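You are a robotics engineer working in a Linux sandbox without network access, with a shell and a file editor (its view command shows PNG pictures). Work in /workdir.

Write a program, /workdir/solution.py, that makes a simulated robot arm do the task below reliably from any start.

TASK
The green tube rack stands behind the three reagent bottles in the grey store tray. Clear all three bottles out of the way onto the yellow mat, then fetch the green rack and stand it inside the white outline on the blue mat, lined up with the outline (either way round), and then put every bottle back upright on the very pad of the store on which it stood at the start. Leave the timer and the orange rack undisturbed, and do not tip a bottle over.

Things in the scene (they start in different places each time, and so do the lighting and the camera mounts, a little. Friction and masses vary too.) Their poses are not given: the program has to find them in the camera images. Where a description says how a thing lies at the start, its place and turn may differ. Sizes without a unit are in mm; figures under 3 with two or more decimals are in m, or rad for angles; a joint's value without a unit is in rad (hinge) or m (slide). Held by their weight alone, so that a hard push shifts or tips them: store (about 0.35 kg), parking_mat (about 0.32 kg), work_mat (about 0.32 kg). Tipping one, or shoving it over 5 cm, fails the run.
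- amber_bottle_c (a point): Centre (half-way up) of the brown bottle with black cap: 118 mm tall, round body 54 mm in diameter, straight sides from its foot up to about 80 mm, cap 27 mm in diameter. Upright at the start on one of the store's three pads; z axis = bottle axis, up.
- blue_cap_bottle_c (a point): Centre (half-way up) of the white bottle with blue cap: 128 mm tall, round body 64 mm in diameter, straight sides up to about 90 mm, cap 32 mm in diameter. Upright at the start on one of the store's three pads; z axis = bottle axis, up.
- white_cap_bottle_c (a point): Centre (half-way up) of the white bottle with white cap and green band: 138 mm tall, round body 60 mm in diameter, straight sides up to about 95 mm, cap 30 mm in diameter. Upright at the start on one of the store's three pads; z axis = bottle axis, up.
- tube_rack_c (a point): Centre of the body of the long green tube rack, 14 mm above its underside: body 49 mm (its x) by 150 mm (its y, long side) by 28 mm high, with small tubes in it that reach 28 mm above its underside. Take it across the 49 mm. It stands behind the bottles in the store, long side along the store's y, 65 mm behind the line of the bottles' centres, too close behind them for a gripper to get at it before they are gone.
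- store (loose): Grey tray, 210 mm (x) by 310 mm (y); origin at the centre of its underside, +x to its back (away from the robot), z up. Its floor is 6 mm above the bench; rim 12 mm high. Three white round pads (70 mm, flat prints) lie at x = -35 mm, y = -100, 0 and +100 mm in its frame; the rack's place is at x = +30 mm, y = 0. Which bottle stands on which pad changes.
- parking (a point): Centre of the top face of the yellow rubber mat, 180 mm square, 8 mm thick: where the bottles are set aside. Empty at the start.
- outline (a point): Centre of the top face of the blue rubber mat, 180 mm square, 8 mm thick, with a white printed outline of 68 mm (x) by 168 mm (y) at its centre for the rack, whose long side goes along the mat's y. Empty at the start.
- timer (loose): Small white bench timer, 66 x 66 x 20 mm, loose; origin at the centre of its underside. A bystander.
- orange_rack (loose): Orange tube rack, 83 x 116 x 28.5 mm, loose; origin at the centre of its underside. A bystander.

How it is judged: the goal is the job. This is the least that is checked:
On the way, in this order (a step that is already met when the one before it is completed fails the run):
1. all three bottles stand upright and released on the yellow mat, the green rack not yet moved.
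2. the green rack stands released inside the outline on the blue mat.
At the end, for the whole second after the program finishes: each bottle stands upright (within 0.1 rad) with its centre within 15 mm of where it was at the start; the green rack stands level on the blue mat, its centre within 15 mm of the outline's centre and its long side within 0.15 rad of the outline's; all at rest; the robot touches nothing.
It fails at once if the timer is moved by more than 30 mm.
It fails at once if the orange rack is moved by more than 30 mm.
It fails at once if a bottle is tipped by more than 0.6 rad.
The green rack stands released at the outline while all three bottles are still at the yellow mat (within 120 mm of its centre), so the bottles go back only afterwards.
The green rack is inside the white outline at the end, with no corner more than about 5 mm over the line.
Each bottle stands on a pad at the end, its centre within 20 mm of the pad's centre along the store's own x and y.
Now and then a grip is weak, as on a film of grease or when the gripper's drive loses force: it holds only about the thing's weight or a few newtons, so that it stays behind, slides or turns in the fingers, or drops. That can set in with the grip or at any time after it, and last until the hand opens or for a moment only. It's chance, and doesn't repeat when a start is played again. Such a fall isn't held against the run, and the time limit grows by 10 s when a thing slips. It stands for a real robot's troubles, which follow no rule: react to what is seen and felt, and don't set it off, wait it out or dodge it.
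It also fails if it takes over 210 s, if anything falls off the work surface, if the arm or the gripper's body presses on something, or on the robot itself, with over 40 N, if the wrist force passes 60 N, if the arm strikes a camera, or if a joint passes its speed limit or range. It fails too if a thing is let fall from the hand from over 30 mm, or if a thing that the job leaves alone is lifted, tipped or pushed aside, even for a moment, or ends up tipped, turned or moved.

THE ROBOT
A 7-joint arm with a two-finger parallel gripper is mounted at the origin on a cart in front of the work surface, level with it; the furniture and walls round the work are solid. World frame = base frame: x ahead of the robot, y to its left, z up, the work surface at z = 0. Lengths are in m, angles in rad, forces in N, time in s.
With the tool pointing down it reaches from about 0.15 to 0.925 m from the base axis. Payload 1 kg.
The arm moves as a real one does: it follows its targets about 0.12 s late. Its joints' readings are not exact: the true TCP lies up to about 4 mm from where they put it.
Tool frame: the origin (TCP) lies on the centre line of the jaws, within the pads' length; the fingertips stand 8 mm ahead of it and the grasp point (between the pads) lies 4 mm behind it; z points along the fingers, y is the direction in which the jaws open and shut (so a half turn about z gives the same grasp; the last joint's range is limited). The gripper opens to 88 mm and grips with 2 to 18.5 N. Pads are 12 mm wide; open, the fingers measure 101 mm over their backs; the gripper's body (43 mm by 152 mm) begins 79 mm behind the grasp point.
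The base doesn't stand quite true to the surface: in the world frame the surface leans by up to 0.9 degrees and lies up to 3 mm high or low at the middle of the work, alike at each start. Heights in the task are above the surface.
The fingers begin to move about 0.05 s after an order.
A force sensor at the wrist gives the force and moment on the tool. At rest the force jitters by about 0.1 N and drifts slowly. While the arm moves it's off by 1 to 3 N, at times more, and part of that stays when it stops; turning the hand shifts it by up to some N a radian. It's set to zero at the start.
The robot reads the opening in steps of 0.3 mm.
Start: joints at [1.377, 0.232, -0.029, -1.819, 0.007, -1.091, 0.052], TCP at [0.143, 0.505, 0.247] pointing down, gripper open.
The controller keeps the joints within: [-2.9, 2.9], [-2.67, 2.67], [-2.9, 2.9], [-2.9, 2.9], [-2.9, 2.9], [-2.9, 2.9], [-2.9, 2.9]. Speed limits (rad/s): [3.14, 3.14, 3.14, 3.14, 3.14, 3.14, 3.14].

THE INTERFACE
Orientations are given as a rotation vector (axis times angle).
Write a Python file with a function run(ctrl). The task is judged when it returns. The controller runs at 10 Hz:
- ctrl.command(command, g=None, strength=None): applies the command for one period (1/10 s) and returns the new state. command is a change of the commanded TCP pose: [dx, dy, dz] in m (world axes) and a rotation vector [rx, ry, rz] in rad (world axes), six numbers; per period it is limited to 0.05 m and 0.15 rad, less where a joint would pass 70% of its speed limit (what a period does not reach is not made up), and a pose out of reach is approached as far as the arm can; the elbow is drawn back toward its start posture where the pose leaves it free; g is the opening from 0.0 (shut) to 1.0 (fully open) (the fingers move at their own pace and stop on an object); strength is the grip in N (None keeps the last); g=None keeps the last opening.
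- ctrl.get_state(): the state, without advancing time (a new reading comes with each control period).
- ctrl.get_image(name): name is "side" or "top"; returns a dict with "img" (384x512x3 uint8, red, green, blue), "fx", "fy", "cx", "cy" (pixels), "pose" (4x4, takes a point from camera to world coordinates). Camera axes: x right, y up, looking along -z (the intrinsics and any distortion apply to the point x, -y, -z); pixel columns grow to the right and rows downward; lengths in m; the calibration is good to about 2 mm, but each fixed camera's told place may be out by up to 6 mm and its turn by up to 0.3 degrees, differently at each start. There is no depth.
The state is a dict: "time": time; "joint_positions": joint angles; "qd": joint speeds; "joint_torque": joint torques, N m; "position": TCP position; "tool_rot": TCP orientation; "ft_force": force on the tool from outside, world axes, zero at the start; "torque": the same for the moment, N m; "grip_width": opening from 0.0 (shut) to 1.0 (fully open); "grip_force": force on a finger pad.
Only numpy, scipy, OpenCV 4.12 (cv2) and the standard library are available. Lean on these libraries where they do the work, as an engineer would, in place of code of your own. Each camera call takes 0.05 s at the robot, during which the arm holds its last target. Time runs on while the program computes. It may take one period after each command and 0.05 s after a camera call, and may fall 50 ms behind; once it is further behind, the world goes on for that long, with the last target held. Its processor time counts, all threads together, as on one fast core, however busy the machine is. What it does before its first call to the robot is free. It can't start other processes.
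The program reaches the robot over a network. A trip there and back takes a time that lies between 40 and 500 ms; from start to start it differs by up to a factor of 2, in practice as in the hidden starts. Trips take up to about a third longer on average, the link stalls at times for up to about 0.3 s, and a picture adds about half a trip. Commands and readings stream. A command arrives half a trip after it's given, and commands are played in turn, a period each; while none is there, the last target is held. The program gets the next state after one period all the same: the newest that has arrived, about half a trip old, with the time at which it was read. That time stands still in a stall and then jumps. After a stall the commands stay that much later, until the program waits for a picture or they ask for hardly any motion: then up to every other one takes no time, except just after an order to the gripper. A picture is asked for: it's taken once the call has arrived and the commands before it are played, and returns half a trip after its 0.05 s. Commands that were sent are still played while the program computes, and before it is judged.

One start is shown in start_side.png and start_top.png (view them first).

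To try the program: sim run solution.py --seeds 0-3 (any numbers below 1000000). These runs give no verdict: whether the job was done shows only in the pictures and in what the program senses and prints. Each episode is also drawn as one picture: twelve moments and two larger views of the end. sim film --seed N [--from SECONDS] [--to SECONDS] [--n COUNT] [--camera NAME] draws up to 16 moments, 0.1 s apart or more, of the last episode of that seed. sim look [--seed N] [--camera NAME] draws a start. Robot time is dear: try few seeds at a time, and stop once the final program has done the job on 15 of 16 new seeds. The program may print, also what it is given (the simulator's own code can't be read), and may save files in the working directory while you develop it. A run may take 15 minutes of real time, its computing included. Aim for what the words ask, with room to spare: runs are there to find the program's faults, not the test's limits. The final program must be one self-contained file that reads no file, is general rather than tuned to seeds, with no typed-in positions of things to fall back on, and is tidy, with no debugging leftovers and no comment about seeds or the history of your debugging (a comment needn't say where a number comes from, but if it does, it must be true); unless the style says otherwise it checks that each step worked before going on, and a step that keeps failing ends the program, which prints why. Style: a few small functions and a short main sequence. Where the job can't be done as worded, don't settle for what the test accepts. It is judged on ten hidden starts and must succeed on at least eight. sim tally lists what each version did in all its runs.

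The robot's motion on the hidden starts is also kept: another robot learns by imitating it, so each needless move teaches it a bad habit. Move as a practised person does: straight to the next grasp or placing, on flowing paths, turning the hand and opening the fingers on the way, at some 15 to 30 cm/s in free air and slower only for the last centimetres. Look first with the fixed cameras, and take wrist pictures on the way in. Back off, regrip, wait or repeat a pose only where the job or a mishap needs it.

View /workdir/start_side.png

View /workdir/start_top.png

```bash
cd /workdir; ls -la; sim --help; sim run --help; sim look --help; sim film --help; nproc; python3 -V
```

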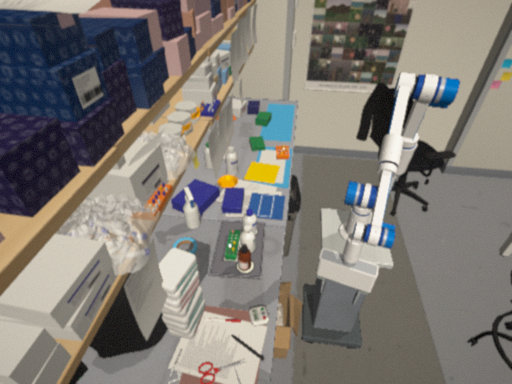

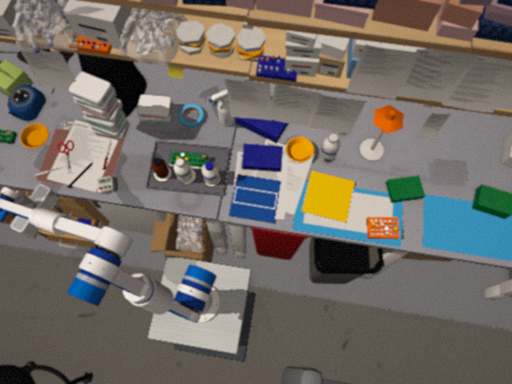

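```text
total 688
drwxr-xr-x  3 agent agent   4096 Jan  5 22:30 .
drwxr-xr-x 23 root  root    4096 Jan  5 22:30 ..
drwxr-xr-x  2 agent agent   4096 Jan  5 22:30 pics
-rw-r--r--  1 agent agent 338369 Jan  1  1970 start_side.png
-rw-r--r--  1 agent agent 351218 Jan  1  1970 start_top.png
usage: sim [-h] {run,look,film,tally} ...

positional arguments:
  {run,look,film,tally}

options:
  -h, --help            show this help message and exit
usage: sim run [-h] [--seeds SEEDS] [--film] program

positional arguments:
  program

options:
  -h, --help     show this help message and exit
  --seeds SEEDS
  --film
usage: sim look [-h] [--seed SEED] [--camera CAMERA]

options:
  -h, --help       show this help message and exit
  --seed SEED
  --camera CAMERA
usage: sim film [-h] [--seed SEED] [--from START] [--to STOP] [--n N]
                [--camera CAMERA]

options:
  -h, --help       show this help message and exit
  --seed SEED
  --from START
  --to STOP
  --n N
  --camera CAMERA
4
Python 3.13.15
```

```bash
cd /workdir; mkdir -p data; cat > cap.py <<'E'
import pickle, time, os, numpy as np
def run(ctrl):
    d={'state':ctrl.get_state()}
    for n in ('top','side'):
        d[n]=ctrl.get_image(n); print(ctrl.get_state()['time'])
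    for n in ('top','side'):
        d[n+'2']=ctrl.get_image(n)
    np.set_printoptions(precision=4,suppress=True)
    print(d['state'])
    for n in ('top','side'): print({k:v for k,v in d[n].items() if k!='img'})
    fn='data/cap_%d.pkl'%int(abs(d['top']['pose'][0,3])*1e7)
    print(fn, os.getcwd())
    pickle.dump(d,open(fn,'wb'))
E
time sim run cap.py --seeds 0-7; ls -la data pics
```

```text
seed 0: ran (2.32 s)
  peaks (forces smoothed over 0.04 s; joint_speed as a share of its limit): {'wrist_N': 0.01, 'joint_speed': 0.0}
  printed:
    0.175
    0.4333
    {'time': 0.0, 'joint_positions': array([ 1.3775,  0.2321, -0.0286, -1.8194,  0.0076, -1.0911,  0.0521]), 'qd': array([-0.0014, -0.0006, -0.0011,  0.0003,  0.001 ,  0.0014,  0.0002]), 'joint_torque': array([  0.0603, -10.6779,  -0.2702,   6.6504,  -0.218 ,   0.0373,
             0.0276]), 'position': array([0.1434, 0.505 , 0.2461]), 'tool_rot': array([ 2.5063,  1.8934, -0.0013]), 'ft_force': array([0., 0., 0.]), 'torque': array([-0.0033, -0.0021, -0.005 ]), 'grip_force': 0.0, 'grip_width': 1.0014185201997277}
    {'fx': 450.22123920653104, 'fy': 450.22123920653104, 'cx': 256.6938733923523, 'cy': 182.48224604720755, 'pose': array([[ 0.1648,  0.9081, -0.3849, -0.1869],
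           [-0.9862,  0.1583, -0.0487, -0.1976],
           [ 0.0167,  0.3877,  0.9217,  1.6634],
           [ 0.    ,  0.    ,  0.    ,  1.    ]])}
    {'fx': 307.2246307077723, 'fy': 307.2246307077723, 'cx': 258.6834073912361, 'cy': 192.0889981947073, 'pose': array([[-0.99  ,  0.0758, -0.1191,  0.2751],
           [-0.1403, -0.624 ,  0.7687,  1.0336],
           [-0.0161,  0.7777,  0.6284,  1.0304],
           [ 0.    ,  0.    ,  0.    ,  1.    ]])}
    data/cap_1868596.pkl /workdir
seed 1: ran (2.29 s)
  peaks (forces smoothed over 0.04 s; joint_speed as a share of its limit): {'wrist_N': 0.01, 'joint_speed': 0.0}
  printed:
    0.1917
    0.4167
    {'time': 0.0, 'joint_positions': array([ 1.3775,  0.2322, -0.0286, -1.8194,  0.0076, -1.091 ,  0.0521]), 'qd': array([-0.0012, -0.0001,  0.0013,  0.0014,  0.0012,  0.0004,  0.0005]), 'joint_torque': array([  0.0643, -10.6479,  -0.2558,   6.6861,  -0.1913,   0.0488,
             0.0272]), 'position': array([0.1434, 0.505 , 0.2461]), 'tool_rot': array([ 2.5063,  1.8934, -0.0013]), 'ft_force': array([0., 0., 0.]), 'torque': array([ 0.0049, -0.0112,  0.0033]), 'grip_force': 0.0, 'grip_width': 1.0014185201997277}
    {'fx': 450.22123920653104, 'fy': 450.22123920653104, 'cx': 256.6938733923523, 'cy': 182.48224604720755, 'pose': array([[ 0.1353,  0.9199, -0.3682, -0.187 ],
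           [-0.9908,  0.127 , -0.0468, -0.2083],
           [ 0.0037,  0.3711,  0.9286,  1.659 ],
           [ 0.    ,  0.    ,  0.    ,  1.    ]])}
    {'fx': 307.2246307077723, 'fy': 307.2246307077723, 'cx': 258.6834073912361, 'cy': 192.0889981947073, 'pose': array([[-0.992 ,  0.0706, -0.1041,  0.2925],
           [-0.1253, -0.6338,  0.7633,  1.0389],
           [-0.0121,  0.7703,  0.6376,  1.0536],
           [ 0.    ,  0.    ,  0.    ,  1.    ]])}
    data/cap_1870485.pkl /workdir
seed 2: ran (2.27 s)
  peaks (forces smoothed over 0.04 s; joint_speed as a share of its limit): {'wrist_N': 0.01, 'joint_speed': 0.0}
  printed:
    0.2417
    0.4583
    {'time': 0.0, 'joint_positions': array([ 1.3775,  0.2322, -0.0286, -1.8194,  0.0076, -1.091 ,  0.0521]), 'qd': array([ 0.0007,  0.0004,  0.0007, -0.0007,  0.001 , -0.0002,  0.0001]), 'joint_torque': array([  0.0598, -10.6754,  -0.3006,   6.65  ,  -0.2098,   0.0393,
            -0.0048]), 'position': array([0.1434, 0.505 , 0.2461]), 'tool_rot': array([ 2.5062,  1.8935, -0.0013]), 'ft_force': array([0., 0., 0.]), 'torque': array([ 0.0012,  0.0065, -0.0035]), 'grip_force': 0.0, 'grip_width': 1.0014185201997277}
    {'fx': 450.22123920653104, 'fy': 450.22123920653104, 'cx': 256.6938733923523, 'cy': 182.48224604720755, 'pose': array([[ 0.1415,  0.9143, -0.3795, -0.201 ],
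           [-0.9899,  0.1315, -0.0524, -0.2155],
           [ 0.002 ,  0.3831,  0.9237,  1.6879],
           [ 0.    ,  0.    ,  0.    ,  1.    ]])}
    {'fx': 307.2246307077723, 'fy': 307.2246307077723, 'cx': 258.6834073912361, 'cy': 192.0889981947073, 'pose': array([[-0.99  ,  0.0693, -0.123 ,  0.2976],
           [-0.1388, -0.6379,  0.7575,  1.0338],
           [-0.026 ,  0.767 ,  0.6411,  1.0488],
           [ 0.    ,  0.    ,  0.    ,  1.    ]])}
    data/cap_2010047.pkl /workdir
seed 3: ran (2.22 s)
  peaks (forces smoothed over 0.04 s; joint_speed as a share of its limit): {'wrist_N': 0.01, 'joint_speed': 0.0}
  printed:
    0.1667
    0.375
    {'time': 0.0, 'joint_positions': array([ 1.3775,  0.2322, -0.0286, -1.8194,  0.0076, -1.091 ,  0.0521]), 'qd': array([ 0.0001,  0.0006, -0.0003, -0.0004,  0.0004, -0.0013, -0.    ]), 'joint_torque': array([  0.0902, -10.6626,  -0.285 ,   6.6226,  -0.2106,   0.0567,
             0.0334]), 'position': array([0.1434, 0.505 , 0.2461]), 'tool_rot': array([ 2.5063,  1.8934, -0.0013]), 'ft_force': array([0., 0., 0.]), 'torque': array([-0.0033, -0.0045, -0.0069]), 'grip_force': 0.0, 'grip_width': 1.0014185201997277}
    {'fx': 450.22123920653104, 'fy': 450.22123920653104, 'cx': 256.6938733923523, 'cy': 182.48224604720755, 'pose': array([[ 0.1717,  0.9123, -0.3717, -0.1857],
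           [-0.9851,  0.164 , -0.0526, -0.216 ],
           [ 0.013 ,  0.3751,  0.9269,  1.6829],
           [ 0.    ,  0.    ,  0.    ,  1.    ]])}
    {'fx': 307.2246307077723, 'fy': 307.2246307077723, 'cx': 258.6834073912361, 'cy': 192.0889981947073, 'pose': array([[-0.9835,  0.1275, -0.1283,  0.2746],
           [-0.1802, -0.6299,  0.7555,  1.0313],
           [ 0.0155,  0.7662,  0.6424,  1.0454],
           [ 0.    ,  0.    ,  0.    ,  1.    ]])}
    data/cap_1857147.pkl /workdir
seed 4: ran (2.12 s)
  peaks (forces smoothed over 0.04 s; joint_speed as a share of its limit): {'wrist_N': 0.01, 'joint_speed': 0.0}
  printed:
    0.1583
    0.3833
    {'time': 0.0, 'joint_positions': array([ 1.3775,  0.2322, -0.0286, -1.8194,  0.0076, -1.091 ,  0.0521]), 'qd': array([-0.0004, -0.0006, -0.0007,  0.0006,  0.0009, -0.0008, -0.    ]), 'joint_torque': array([  0.0705, -10.6997,  -0.2959,   6.6555,  -0.2242,   0.0788,
            -0.0121]), 'position': array([0.1434, 0.505 , 0.2461]), 'tool_rot': array([ 2.5062,  1.8935, -0.0013]), 'ft_force': array([0., 0., 0.]), 'torque': array([ 0.0129, -0.0093,  0.0139]), 'grip_force': 0.0, 'grip_width': 1.0014185201997277}
    {'fx': 450.22123920653104, 'fy': 450.22123920653104, 'cx': 256.6938733923523, 'cy': 182.48224604720755, 'pose': array([[ 0.1171,  0.9153, -0.3854, -0.1848],
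           [-0.9931,  0.1091, -0.0427, -0.2102],
           [ 0.0029,  0.3878,  0.9217,  1.6557],
           [ 0.    ,  0.    ,  0.    ,  1.    ]])}
    {'fx': 307.2246307077723, 'fy': 307.2246307077723, 'cx': 258.6834073912361, 'cy': 192.0889981947073, 'pose': array([[-0.9843,  0.1229, -0.1268,  0.2815],
           [-0.1759, -0.6177,  0.7665,  1.0402],
           [ 0.0159,  0.7768,  0.6296,  1.0541],
           [ 0.    ,  0.    ,  0.    ,  1.    ]])}
    data/cap_1848317.pkl /workdir
seed 5: ran (2.79 s)
  peaks (forces smoothed over 0.04 s; joint_speed as a share of its limit): {'wrist_N': 0.01, 'joint_speed': 0.0}
  printed:
    0.4083
    0.775
    {'time': 0.0, 'joint_positions': array([ 1.3775,  0.2321, -0.0286, -1.8195,  0.0076, -1.091 ,  0.0521]), 'qd': array([-0.0007, -0.0012,  0.0003,  0.0002,  0.0009, -0.0022, -0.0008]), 'joint_torque': array([  0.083 , -10.707 ,  -0.2684,   6.6088,  -0.2296,   0.0319,
             0.0399]), 'position': array([0.1434, 0.505 , 0.2461]), 'tool_rot': array([ 2.5062,  1.8935, -0.0013]), 'ft_force': array([0., 0., 0.]), 'torque': array([-0.0011,  0.0029,  0.0047]), 'grip_force': 0.0, 'grip_width': 1.0014185201997277}
    {'fx': 450.22123920653104, 'fy': 450.22123920653104, 'cx': 256.6938733923523, 'cy': 182.48224604720755, 'pose': array([[ 0.1371,  0.9111, -0.3887, -0.2106],
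           [-0.9905,  0.1292, -0.0465, -0.2096],
           [ 0.0079,  0.3914,  0.9202,  1.6855],
           [ 0.    ,  0.    ,  0.    ,  1.    ]])}
    {'fx': 307.2246307077723, 'fy': 307.2246307077723, 'cx': 258.6834073912361, 'cy': 192.0889981947073, 'pose': array([[-0.9928,  0.0583, -0.1047,  0.3035],
           [-0.1175, -0.6438,  0.7561,  1.0286],
           [-0.0233,  0.763 ,  0.646 ,  1.0398],
           [ 0.    ,  0.    ,  0.    ,  1.    ]])}
    data/cap_2106489.pkl /workdir
seed 6: ran (2.64 s)
  peaks (forces smoothed over 0.04 s; joint_speed as a share of its limit): {'wrist_N': 0.01, 'joint_speed': 0.0}
  printed:
    0.175
    0.5417
    {'time': 0.0, 'joint_positions': array([ 1.3775,  0.2321, -0.0286, -1.8194,  0.0076, -1.091 ,  0.0521]), 'qd': array([ 0.    , -0.0007, -0.0005,  0.0007,  0.0006, -0.0009,  0.0001]), 'joint_torque': array([  0.096 , -10.6495,  -0.2689,   6.6557,  -0.2429,   0.0547,
             0.0062]), 'position': array([0.1434, 0.505 , 0.2461]), 'tool_rot': array([ 2.5063,  1.8934, -0.0012]), 'ft_force': array([0., 0., 0.]), 'torque': array([0.0057, 0.0021, 0.0026]), 'grip_force': 0.0, 'grip_width': 1.0014185201997277}
    {'fx': 450.22123920653104, 'fy': 450.22123920653104, 'cx': 256.6938733923523, 'cy': 182.48224604720755, 'pose': array([[ 0.2031,  0.9044, -0.3751, -0.2029],
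           [-0.9788,  0.1975, -0.0537, -0.2283],
           [ 0.0256,  0.3781,  0.9254,  1.6867],
           [ 0.    ,  0.    ,  0.    ,  1.    ]])}
    {'fx': 307.2246307077723, 'fy': 307.2246307077723, 'cx': 258.6834073912361, 'cy': 192.0889981947073, 'pose': array([[-0.988 ,  0.0947, -0.1218,  0.2777],
           [-0.1541, -0.6432,  0.75  ,  1.0289],
           [-0.0073,  0.7598,  0.6501,  1.0547],
           [ 0.    ,  0.    ,  0.    ,  1.    ]])}
    data/cap_2028772.pkl /workdir
seed 7: ran (2.18 s)
  peaks (forces smoothed over 0.04 s; joint_speed as a share of its limit): {'wrist_N': 0.01, 'joint_speed': 0.0}
  printed:
    0.175
    0.3917
    {'time': 0.0, 'joint_positions': array([ 1.3775,  0.2322, -0.0286, -1.8195,  0.0076, -1.091 ,  0.0521]), 'qd': array([-0.    ,  0.0001,  0.001 , -0.0005,  0.0009, -0.0001, -0.0005]), 'joint_torque': array([  0.1218, -10.6962,  -0.3188,   6.6835,  -0.2264,   0.005 ,
             0.0298]), 'position': array([0.1434, 0.505 , 0.2461]), 'tool_rot': array([ 2.5063,  1.8934, -0.0013]), 'ft_force': array([0., 0., 0.]), 'torque': array([-0.0069,  0.0046,  0.0126]), 'grip_force': 0.0, 'grip_width': 1.0014185201997277}
    {'fx': 450.22123920653104, 'fy': 450.22123920653104, 'cx': 256.6938733923523, 'cy': 182.48224604720755, 'pose': array([[ 0.1018,  0.9206, -0.3771, -0.1857],
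           [-0.9948,  0.0968, -0.0322, -0.1995],
           [ 0.0068,  0.3784,  0.9256,  1.6557],
           [ 0.    ,  0.    ,  0.    ,  1.    ]])}
    {'fx': 307.2246307077723, 'fy': 307.2246307077723, 'cx': 258.6834073912361, 'cy': 192.0889981947073, 'pose': array([[-0.9854,  0.1158, -0.1247,  0.2769],
           [-0.1698, -0.6208,  0.7654,  1.0145],
           [ 0.0112,  0.7754,  0.6314,  1.0249],
           [ 0.    ,  0.    ,  0.    ,  1.    ]])}
    data/cap_1857022.pkl /workdir
8 run
data:
total 18472
drwxr-xr-x 2 agent agent    4096 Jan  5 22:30 .
drwxr-xr-x 4 agent agent    4096 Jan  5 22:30 ..
-rw-r--r-- 1 agent agent 2361169 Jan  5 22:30 cap_1848317.pkl
-rw-r--r-- 1 agent agent 2361169 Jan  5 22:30 cap_1857022.pkl
-rw-r--r-- 1 agent agent 2361169 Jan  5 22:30 cap_1857147.pkl
-rw-r--r-- 1 agent agent 2361169 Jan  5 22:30 cap_1868596.pkl
-rw-r--r-- 1 agent agent 2361169 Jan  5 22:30 cap_1870485.pkl
-rw-r--r-- 1 agent agent 2361169 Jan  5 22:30 cap_2010047.pkl
-rw-r--r-- 1 agent agent 2361169 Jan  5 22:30 cap_2028772.pkl
-rw-r--r-- 1 agent agent 2361169 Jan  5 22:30 cap_2106489.pkl

pics:
total 8
drwxr-xr-x 2 agent agent 4096 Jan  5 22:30 .
drwxr-xr-x 4 agent agent 4096 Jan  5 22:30 ..

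real	0m12.728s
user	0m0.028s
sys	0m0.000s
```

```bash
cd /workdir; i=0; for f in 1868596 1870485 2010047 1857147 1848317 2106489 2028772 1857022; do mv data/cap_$f.pkl data/s$i.pkl; i=$((i+1)); done
cat > v.py <<'E'
import pickle,cv2,numpy as np
T=[];S=[]
for i in range(8):
    d=pickle.load(open(f'data/s{i}.pkl','rb'))
    T.append(cv2.resize(d['top']['img'][100:260,90:420,::-1],None,fx=3,fy=3,interpolation=cv2.INTER_CUBIC))
    S.append(cv2.resize(d['side']['img'][130:330,185:315,::-1],None,fx=4,fy=4,interpolation=cv2.INTER_CUBIC))
    print(np.std(d['top']['img'].astype(float)-d['top2']['img']))
cv2.imwrite('t.png',np.vstack([np.hstack(T[i:i+2]) for i in range(0,8,2)]))
cv2.imwrite('s.png',np.vstack([np.hstack(S[i:i+4]) for i in range(0,8,4)]))
E
python3 v.py; ls pics; sim look --seed 0; sim look --seed 0 --camera foo
```

View /workdir/t.png

View /workdir/s.png

```text
4.2641619949119205
4.334907866149561
4.242148607879429
4.296414219106164
4.230402503173443
4.298257569601848
4.402872010934502
4.38369180406018
picture: /workdir/pics/look_1.png
refused: cameras: side, top
```

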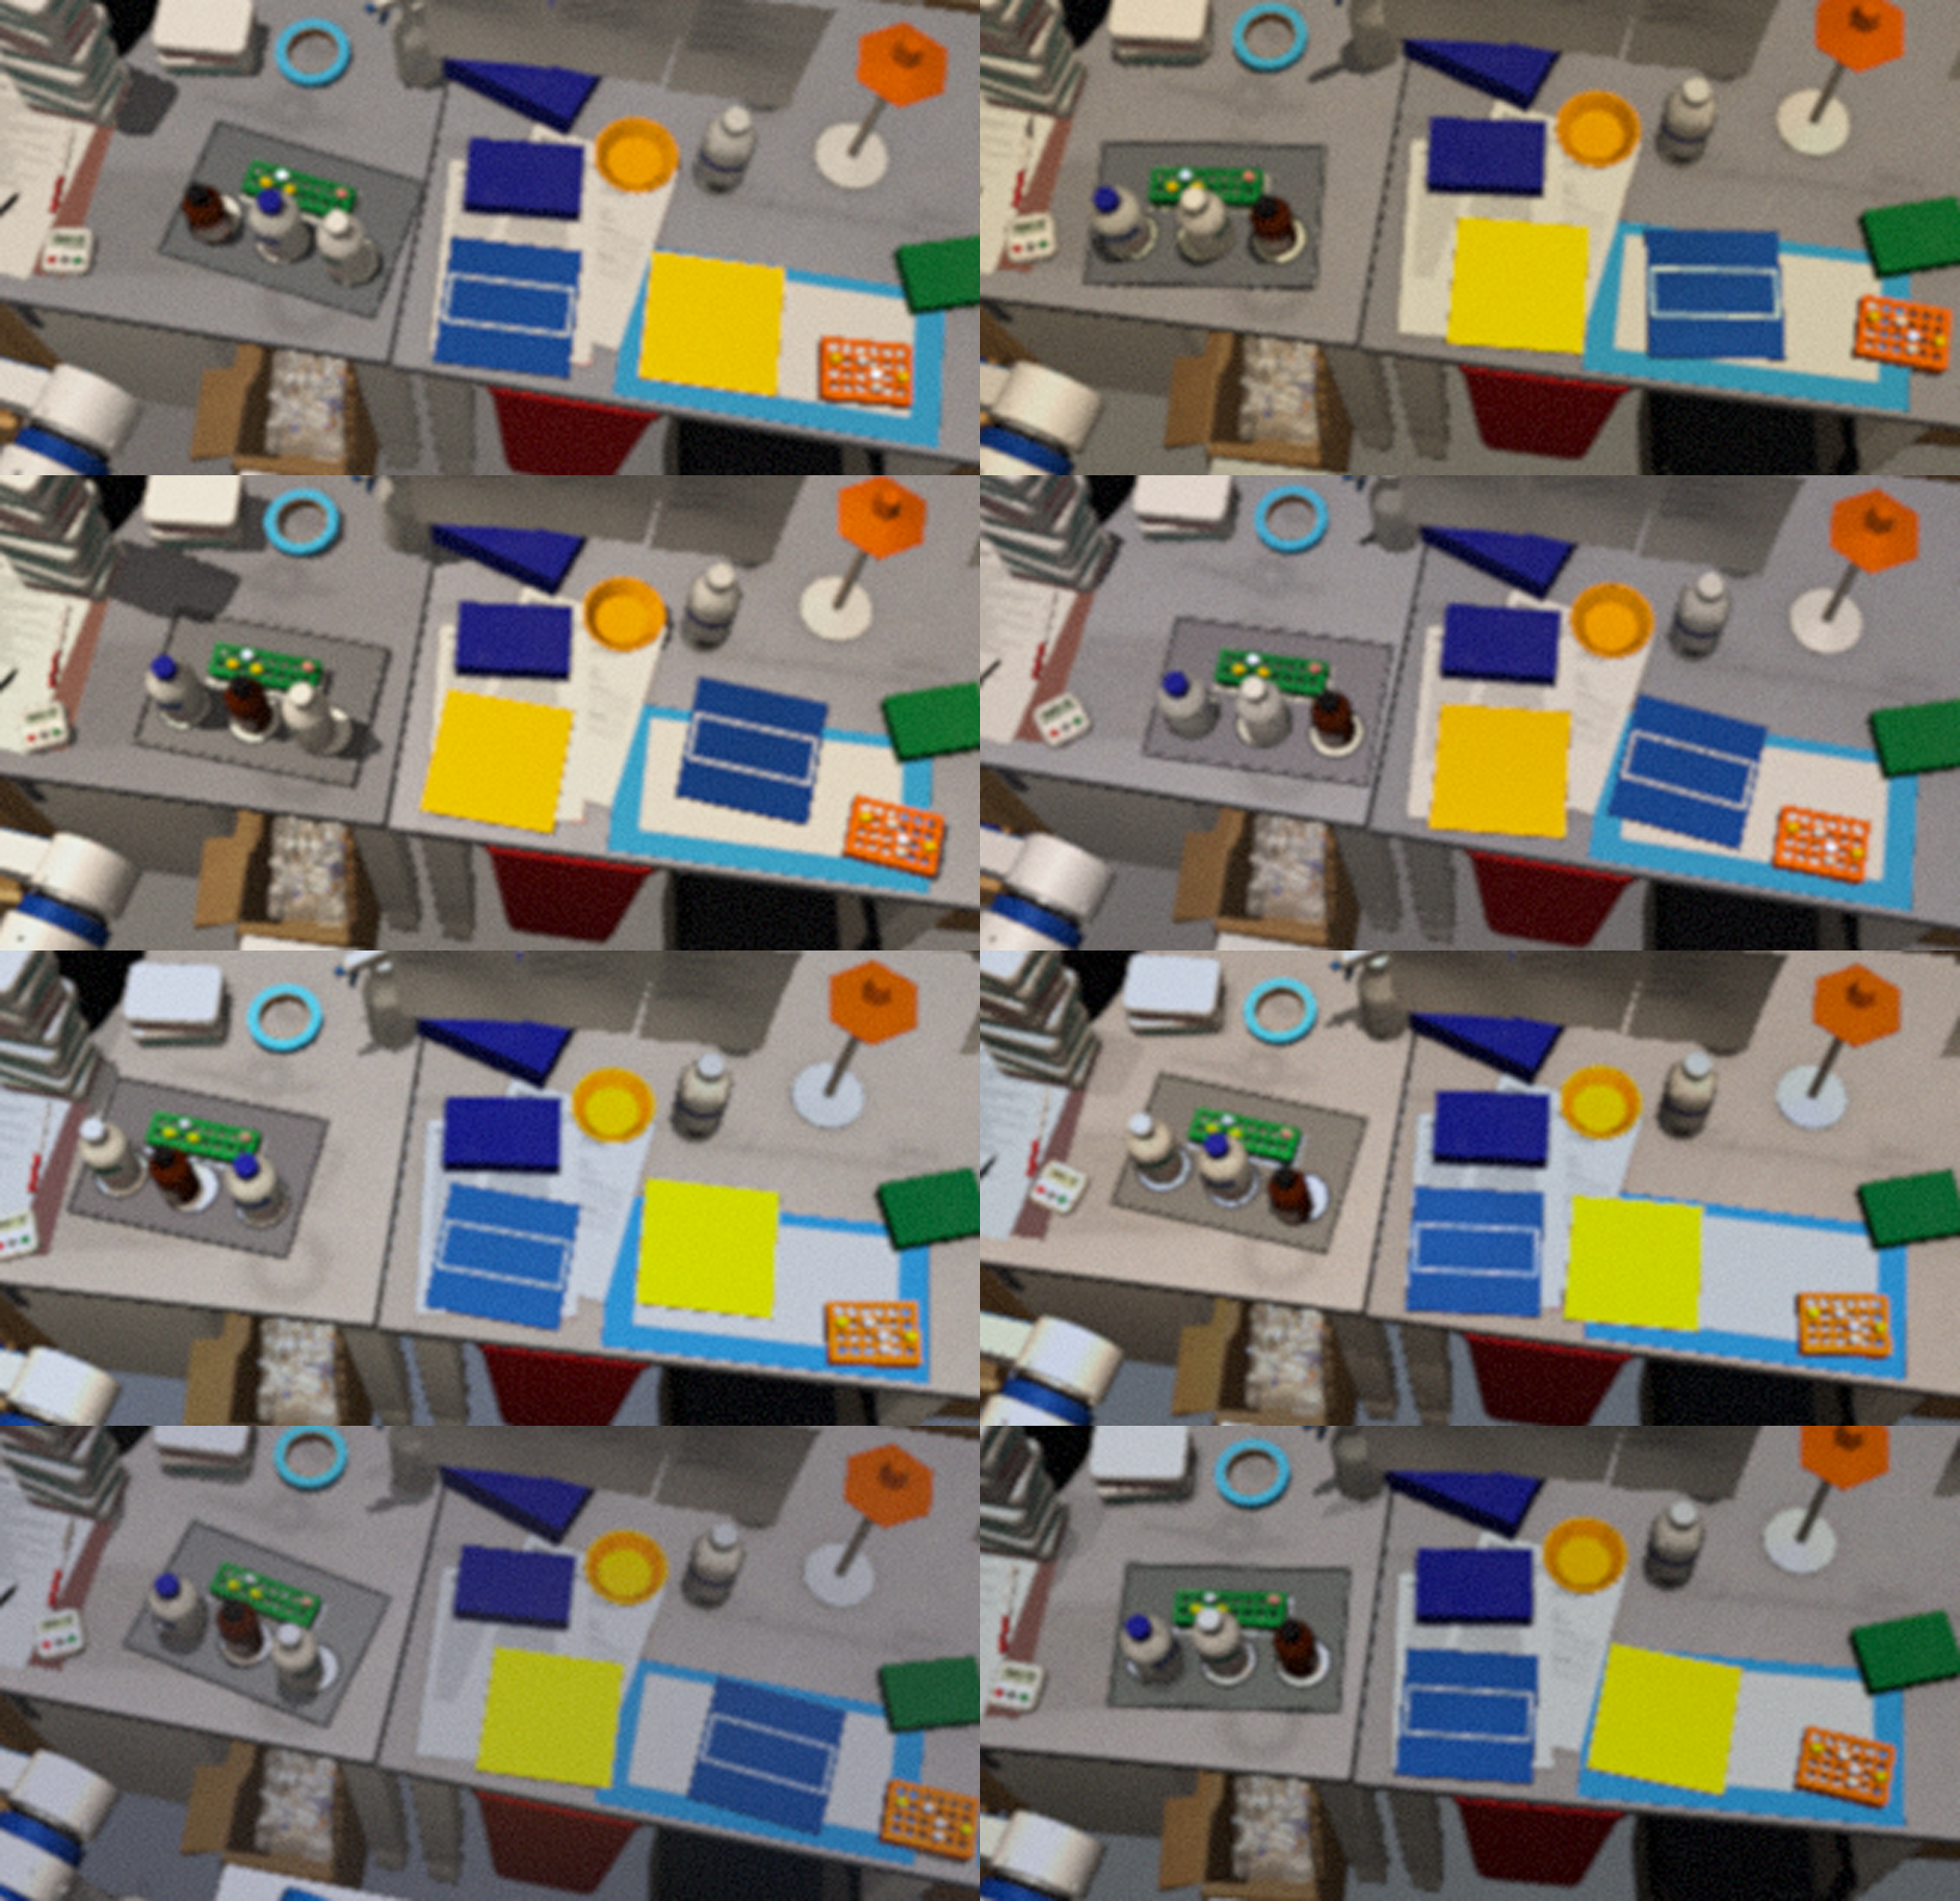

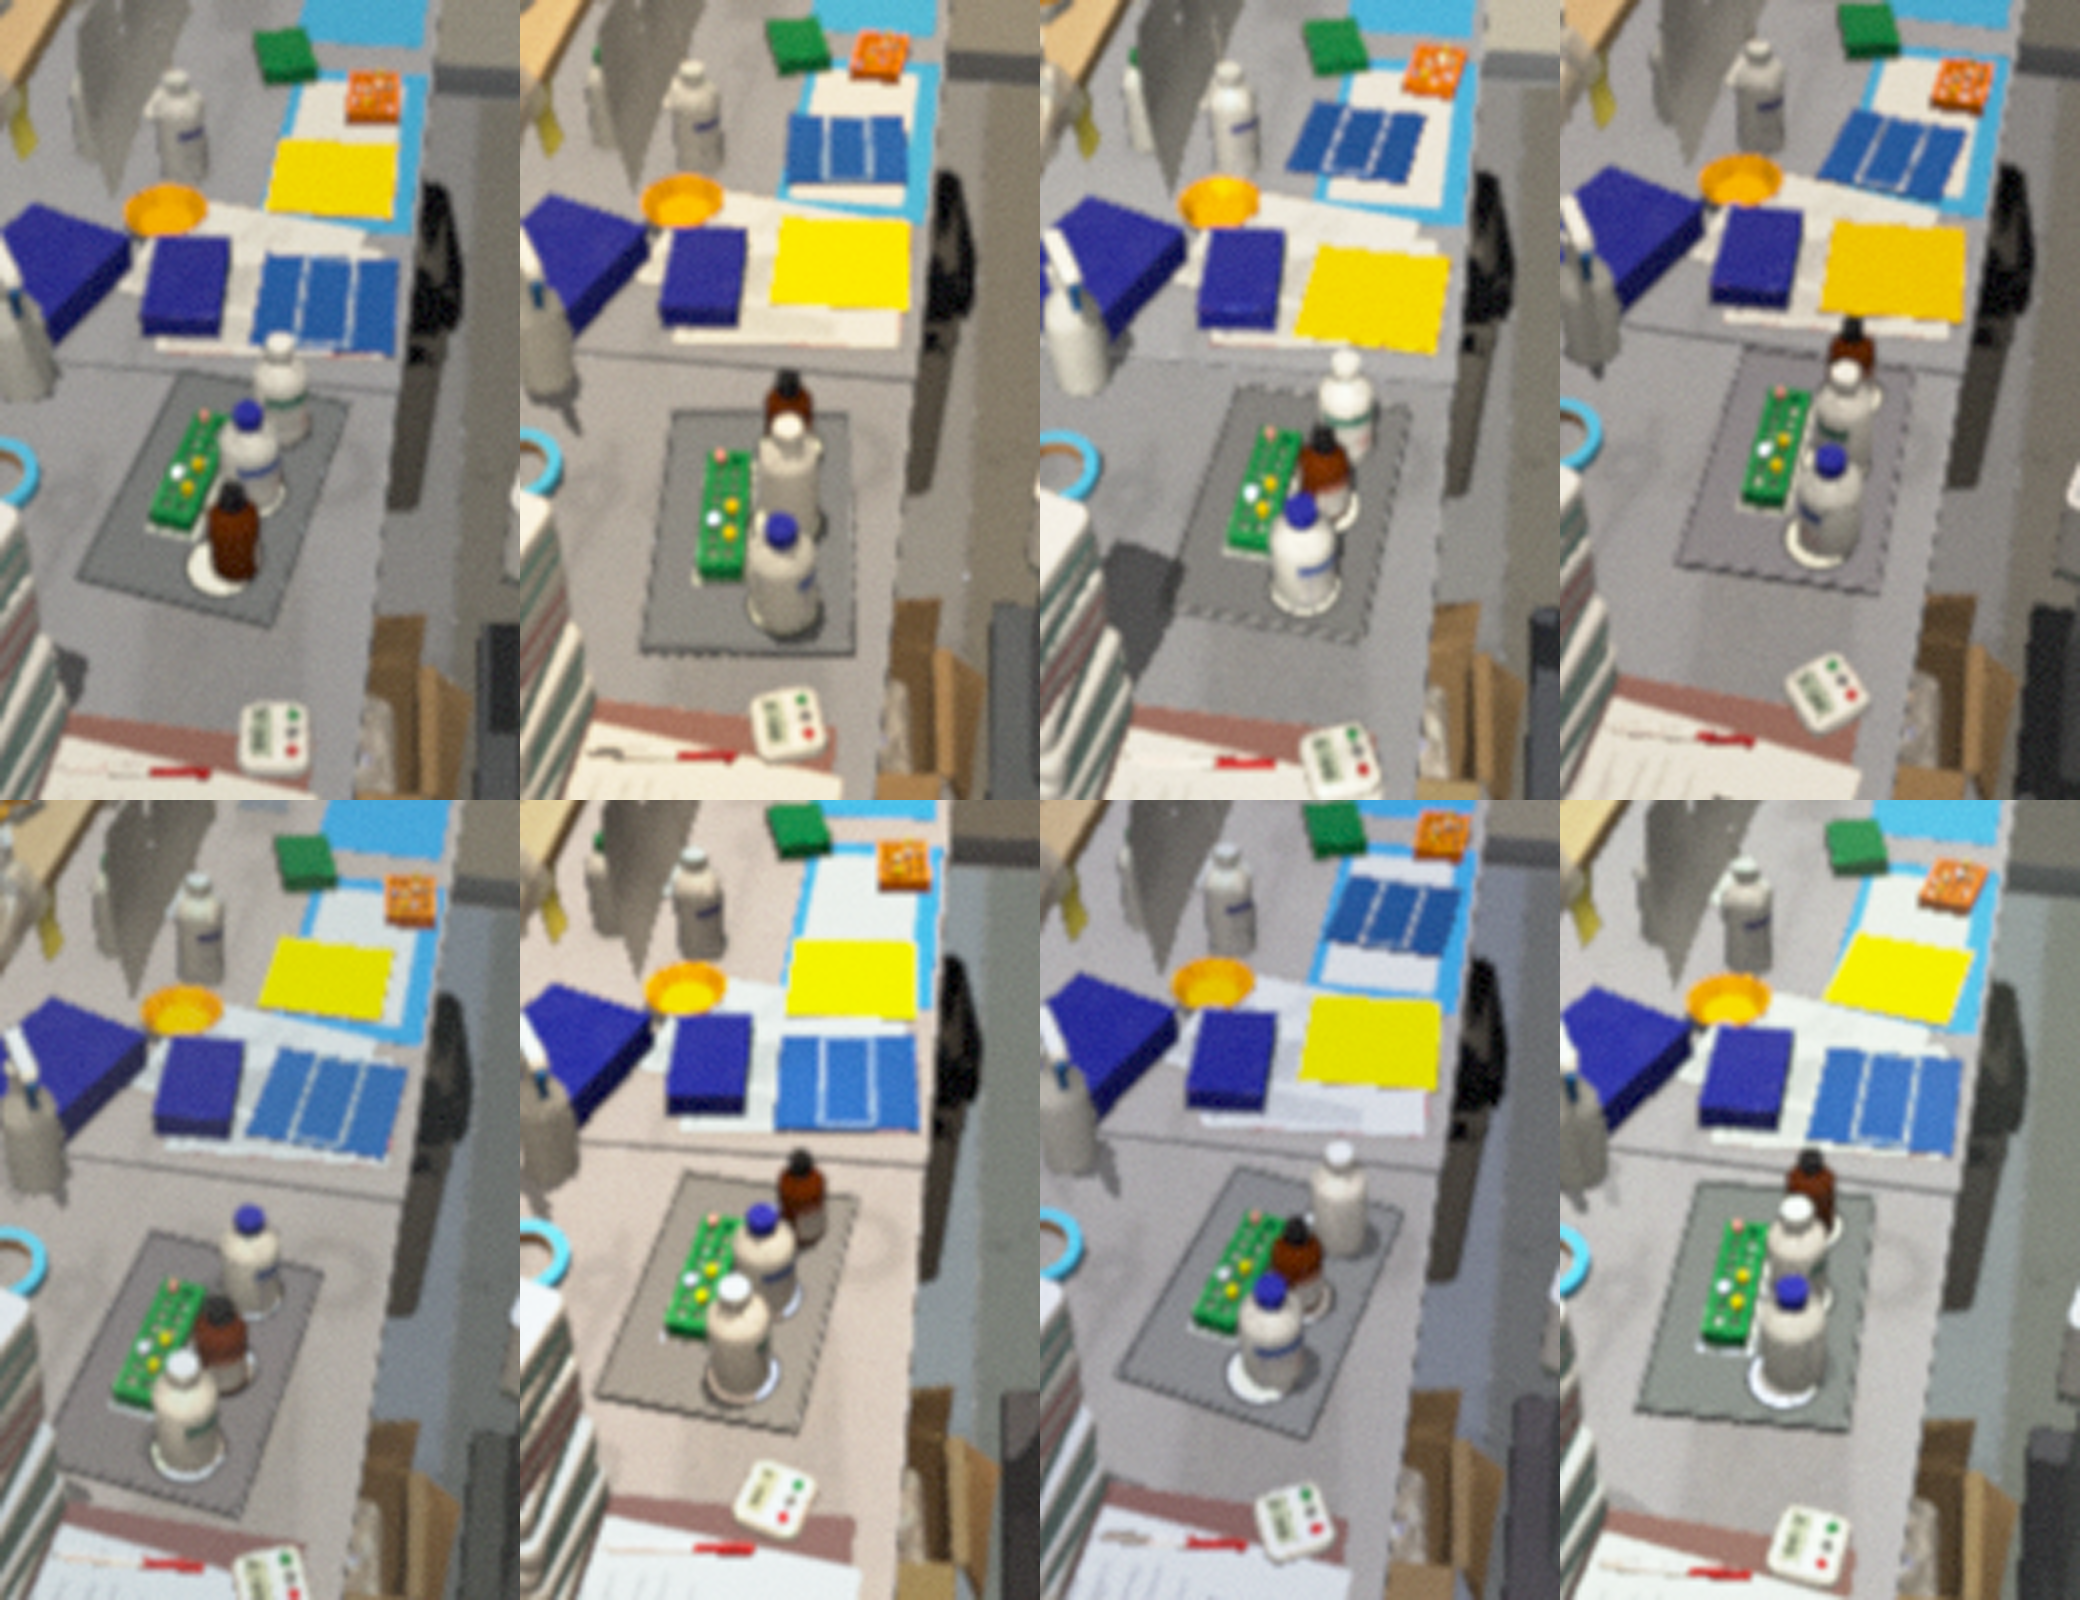

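```bash
cd /workdir; cat > v.py <<'E'
import pickle,cv2,numpy as np
def proj(c,P):
    q=(P-c['pose'][:3,3])@c['pose'][:3,:3]
    return np.stack([c['cx']+c['fx']*q[...,0]/-q[...,2],c['cy']+c['fy']*q[...,1]/q[...,2]],-1)
T=[]
for i in (0,2,6):
    d=pickle.load(open(f'data/s{i}.pkl','rb'))
    r=[]
    for n in ('top','side'):
        im=((d[n]['img'].astype(float)+d[n+'2']['img'])/2).astype(np.uint8)
        u,v=proj(d[n],np.array([.45,.13,.05])).astype(int)
        r.append(cv2.resize(im[v-38:v+38,u-48:u+48,::-1],None,fx=8,fy=8,interpolation=cv2.INTER_CUBIC))
    T.append(np.hstack(r))
cv2.imwrite('t.png',np.vstack(T))
X,Y=np.meshgrid(np.arange(.8,.2,-.001),np.arange(.7,-.9,-.001),indexing='ij')
r=[]
for n in ('top','side'):
    uv=proj(d[n],np.stack([X,Y,0*X+.008],-1)).astype(np.float32)
    o=cv2.remap(d[n]['img'],uv,None,cv2.INTER_CUBIC)[...,::-1].copy()
    o[::100,::2]=0;o[::2,::100]=0
    r.append(o)
cv2.imwrite('s.png',np.vstack(r))
E
python3 v.py
```

View /workdir/t.png

View /workdir/s.png

View /workdir/pics/look_1.png

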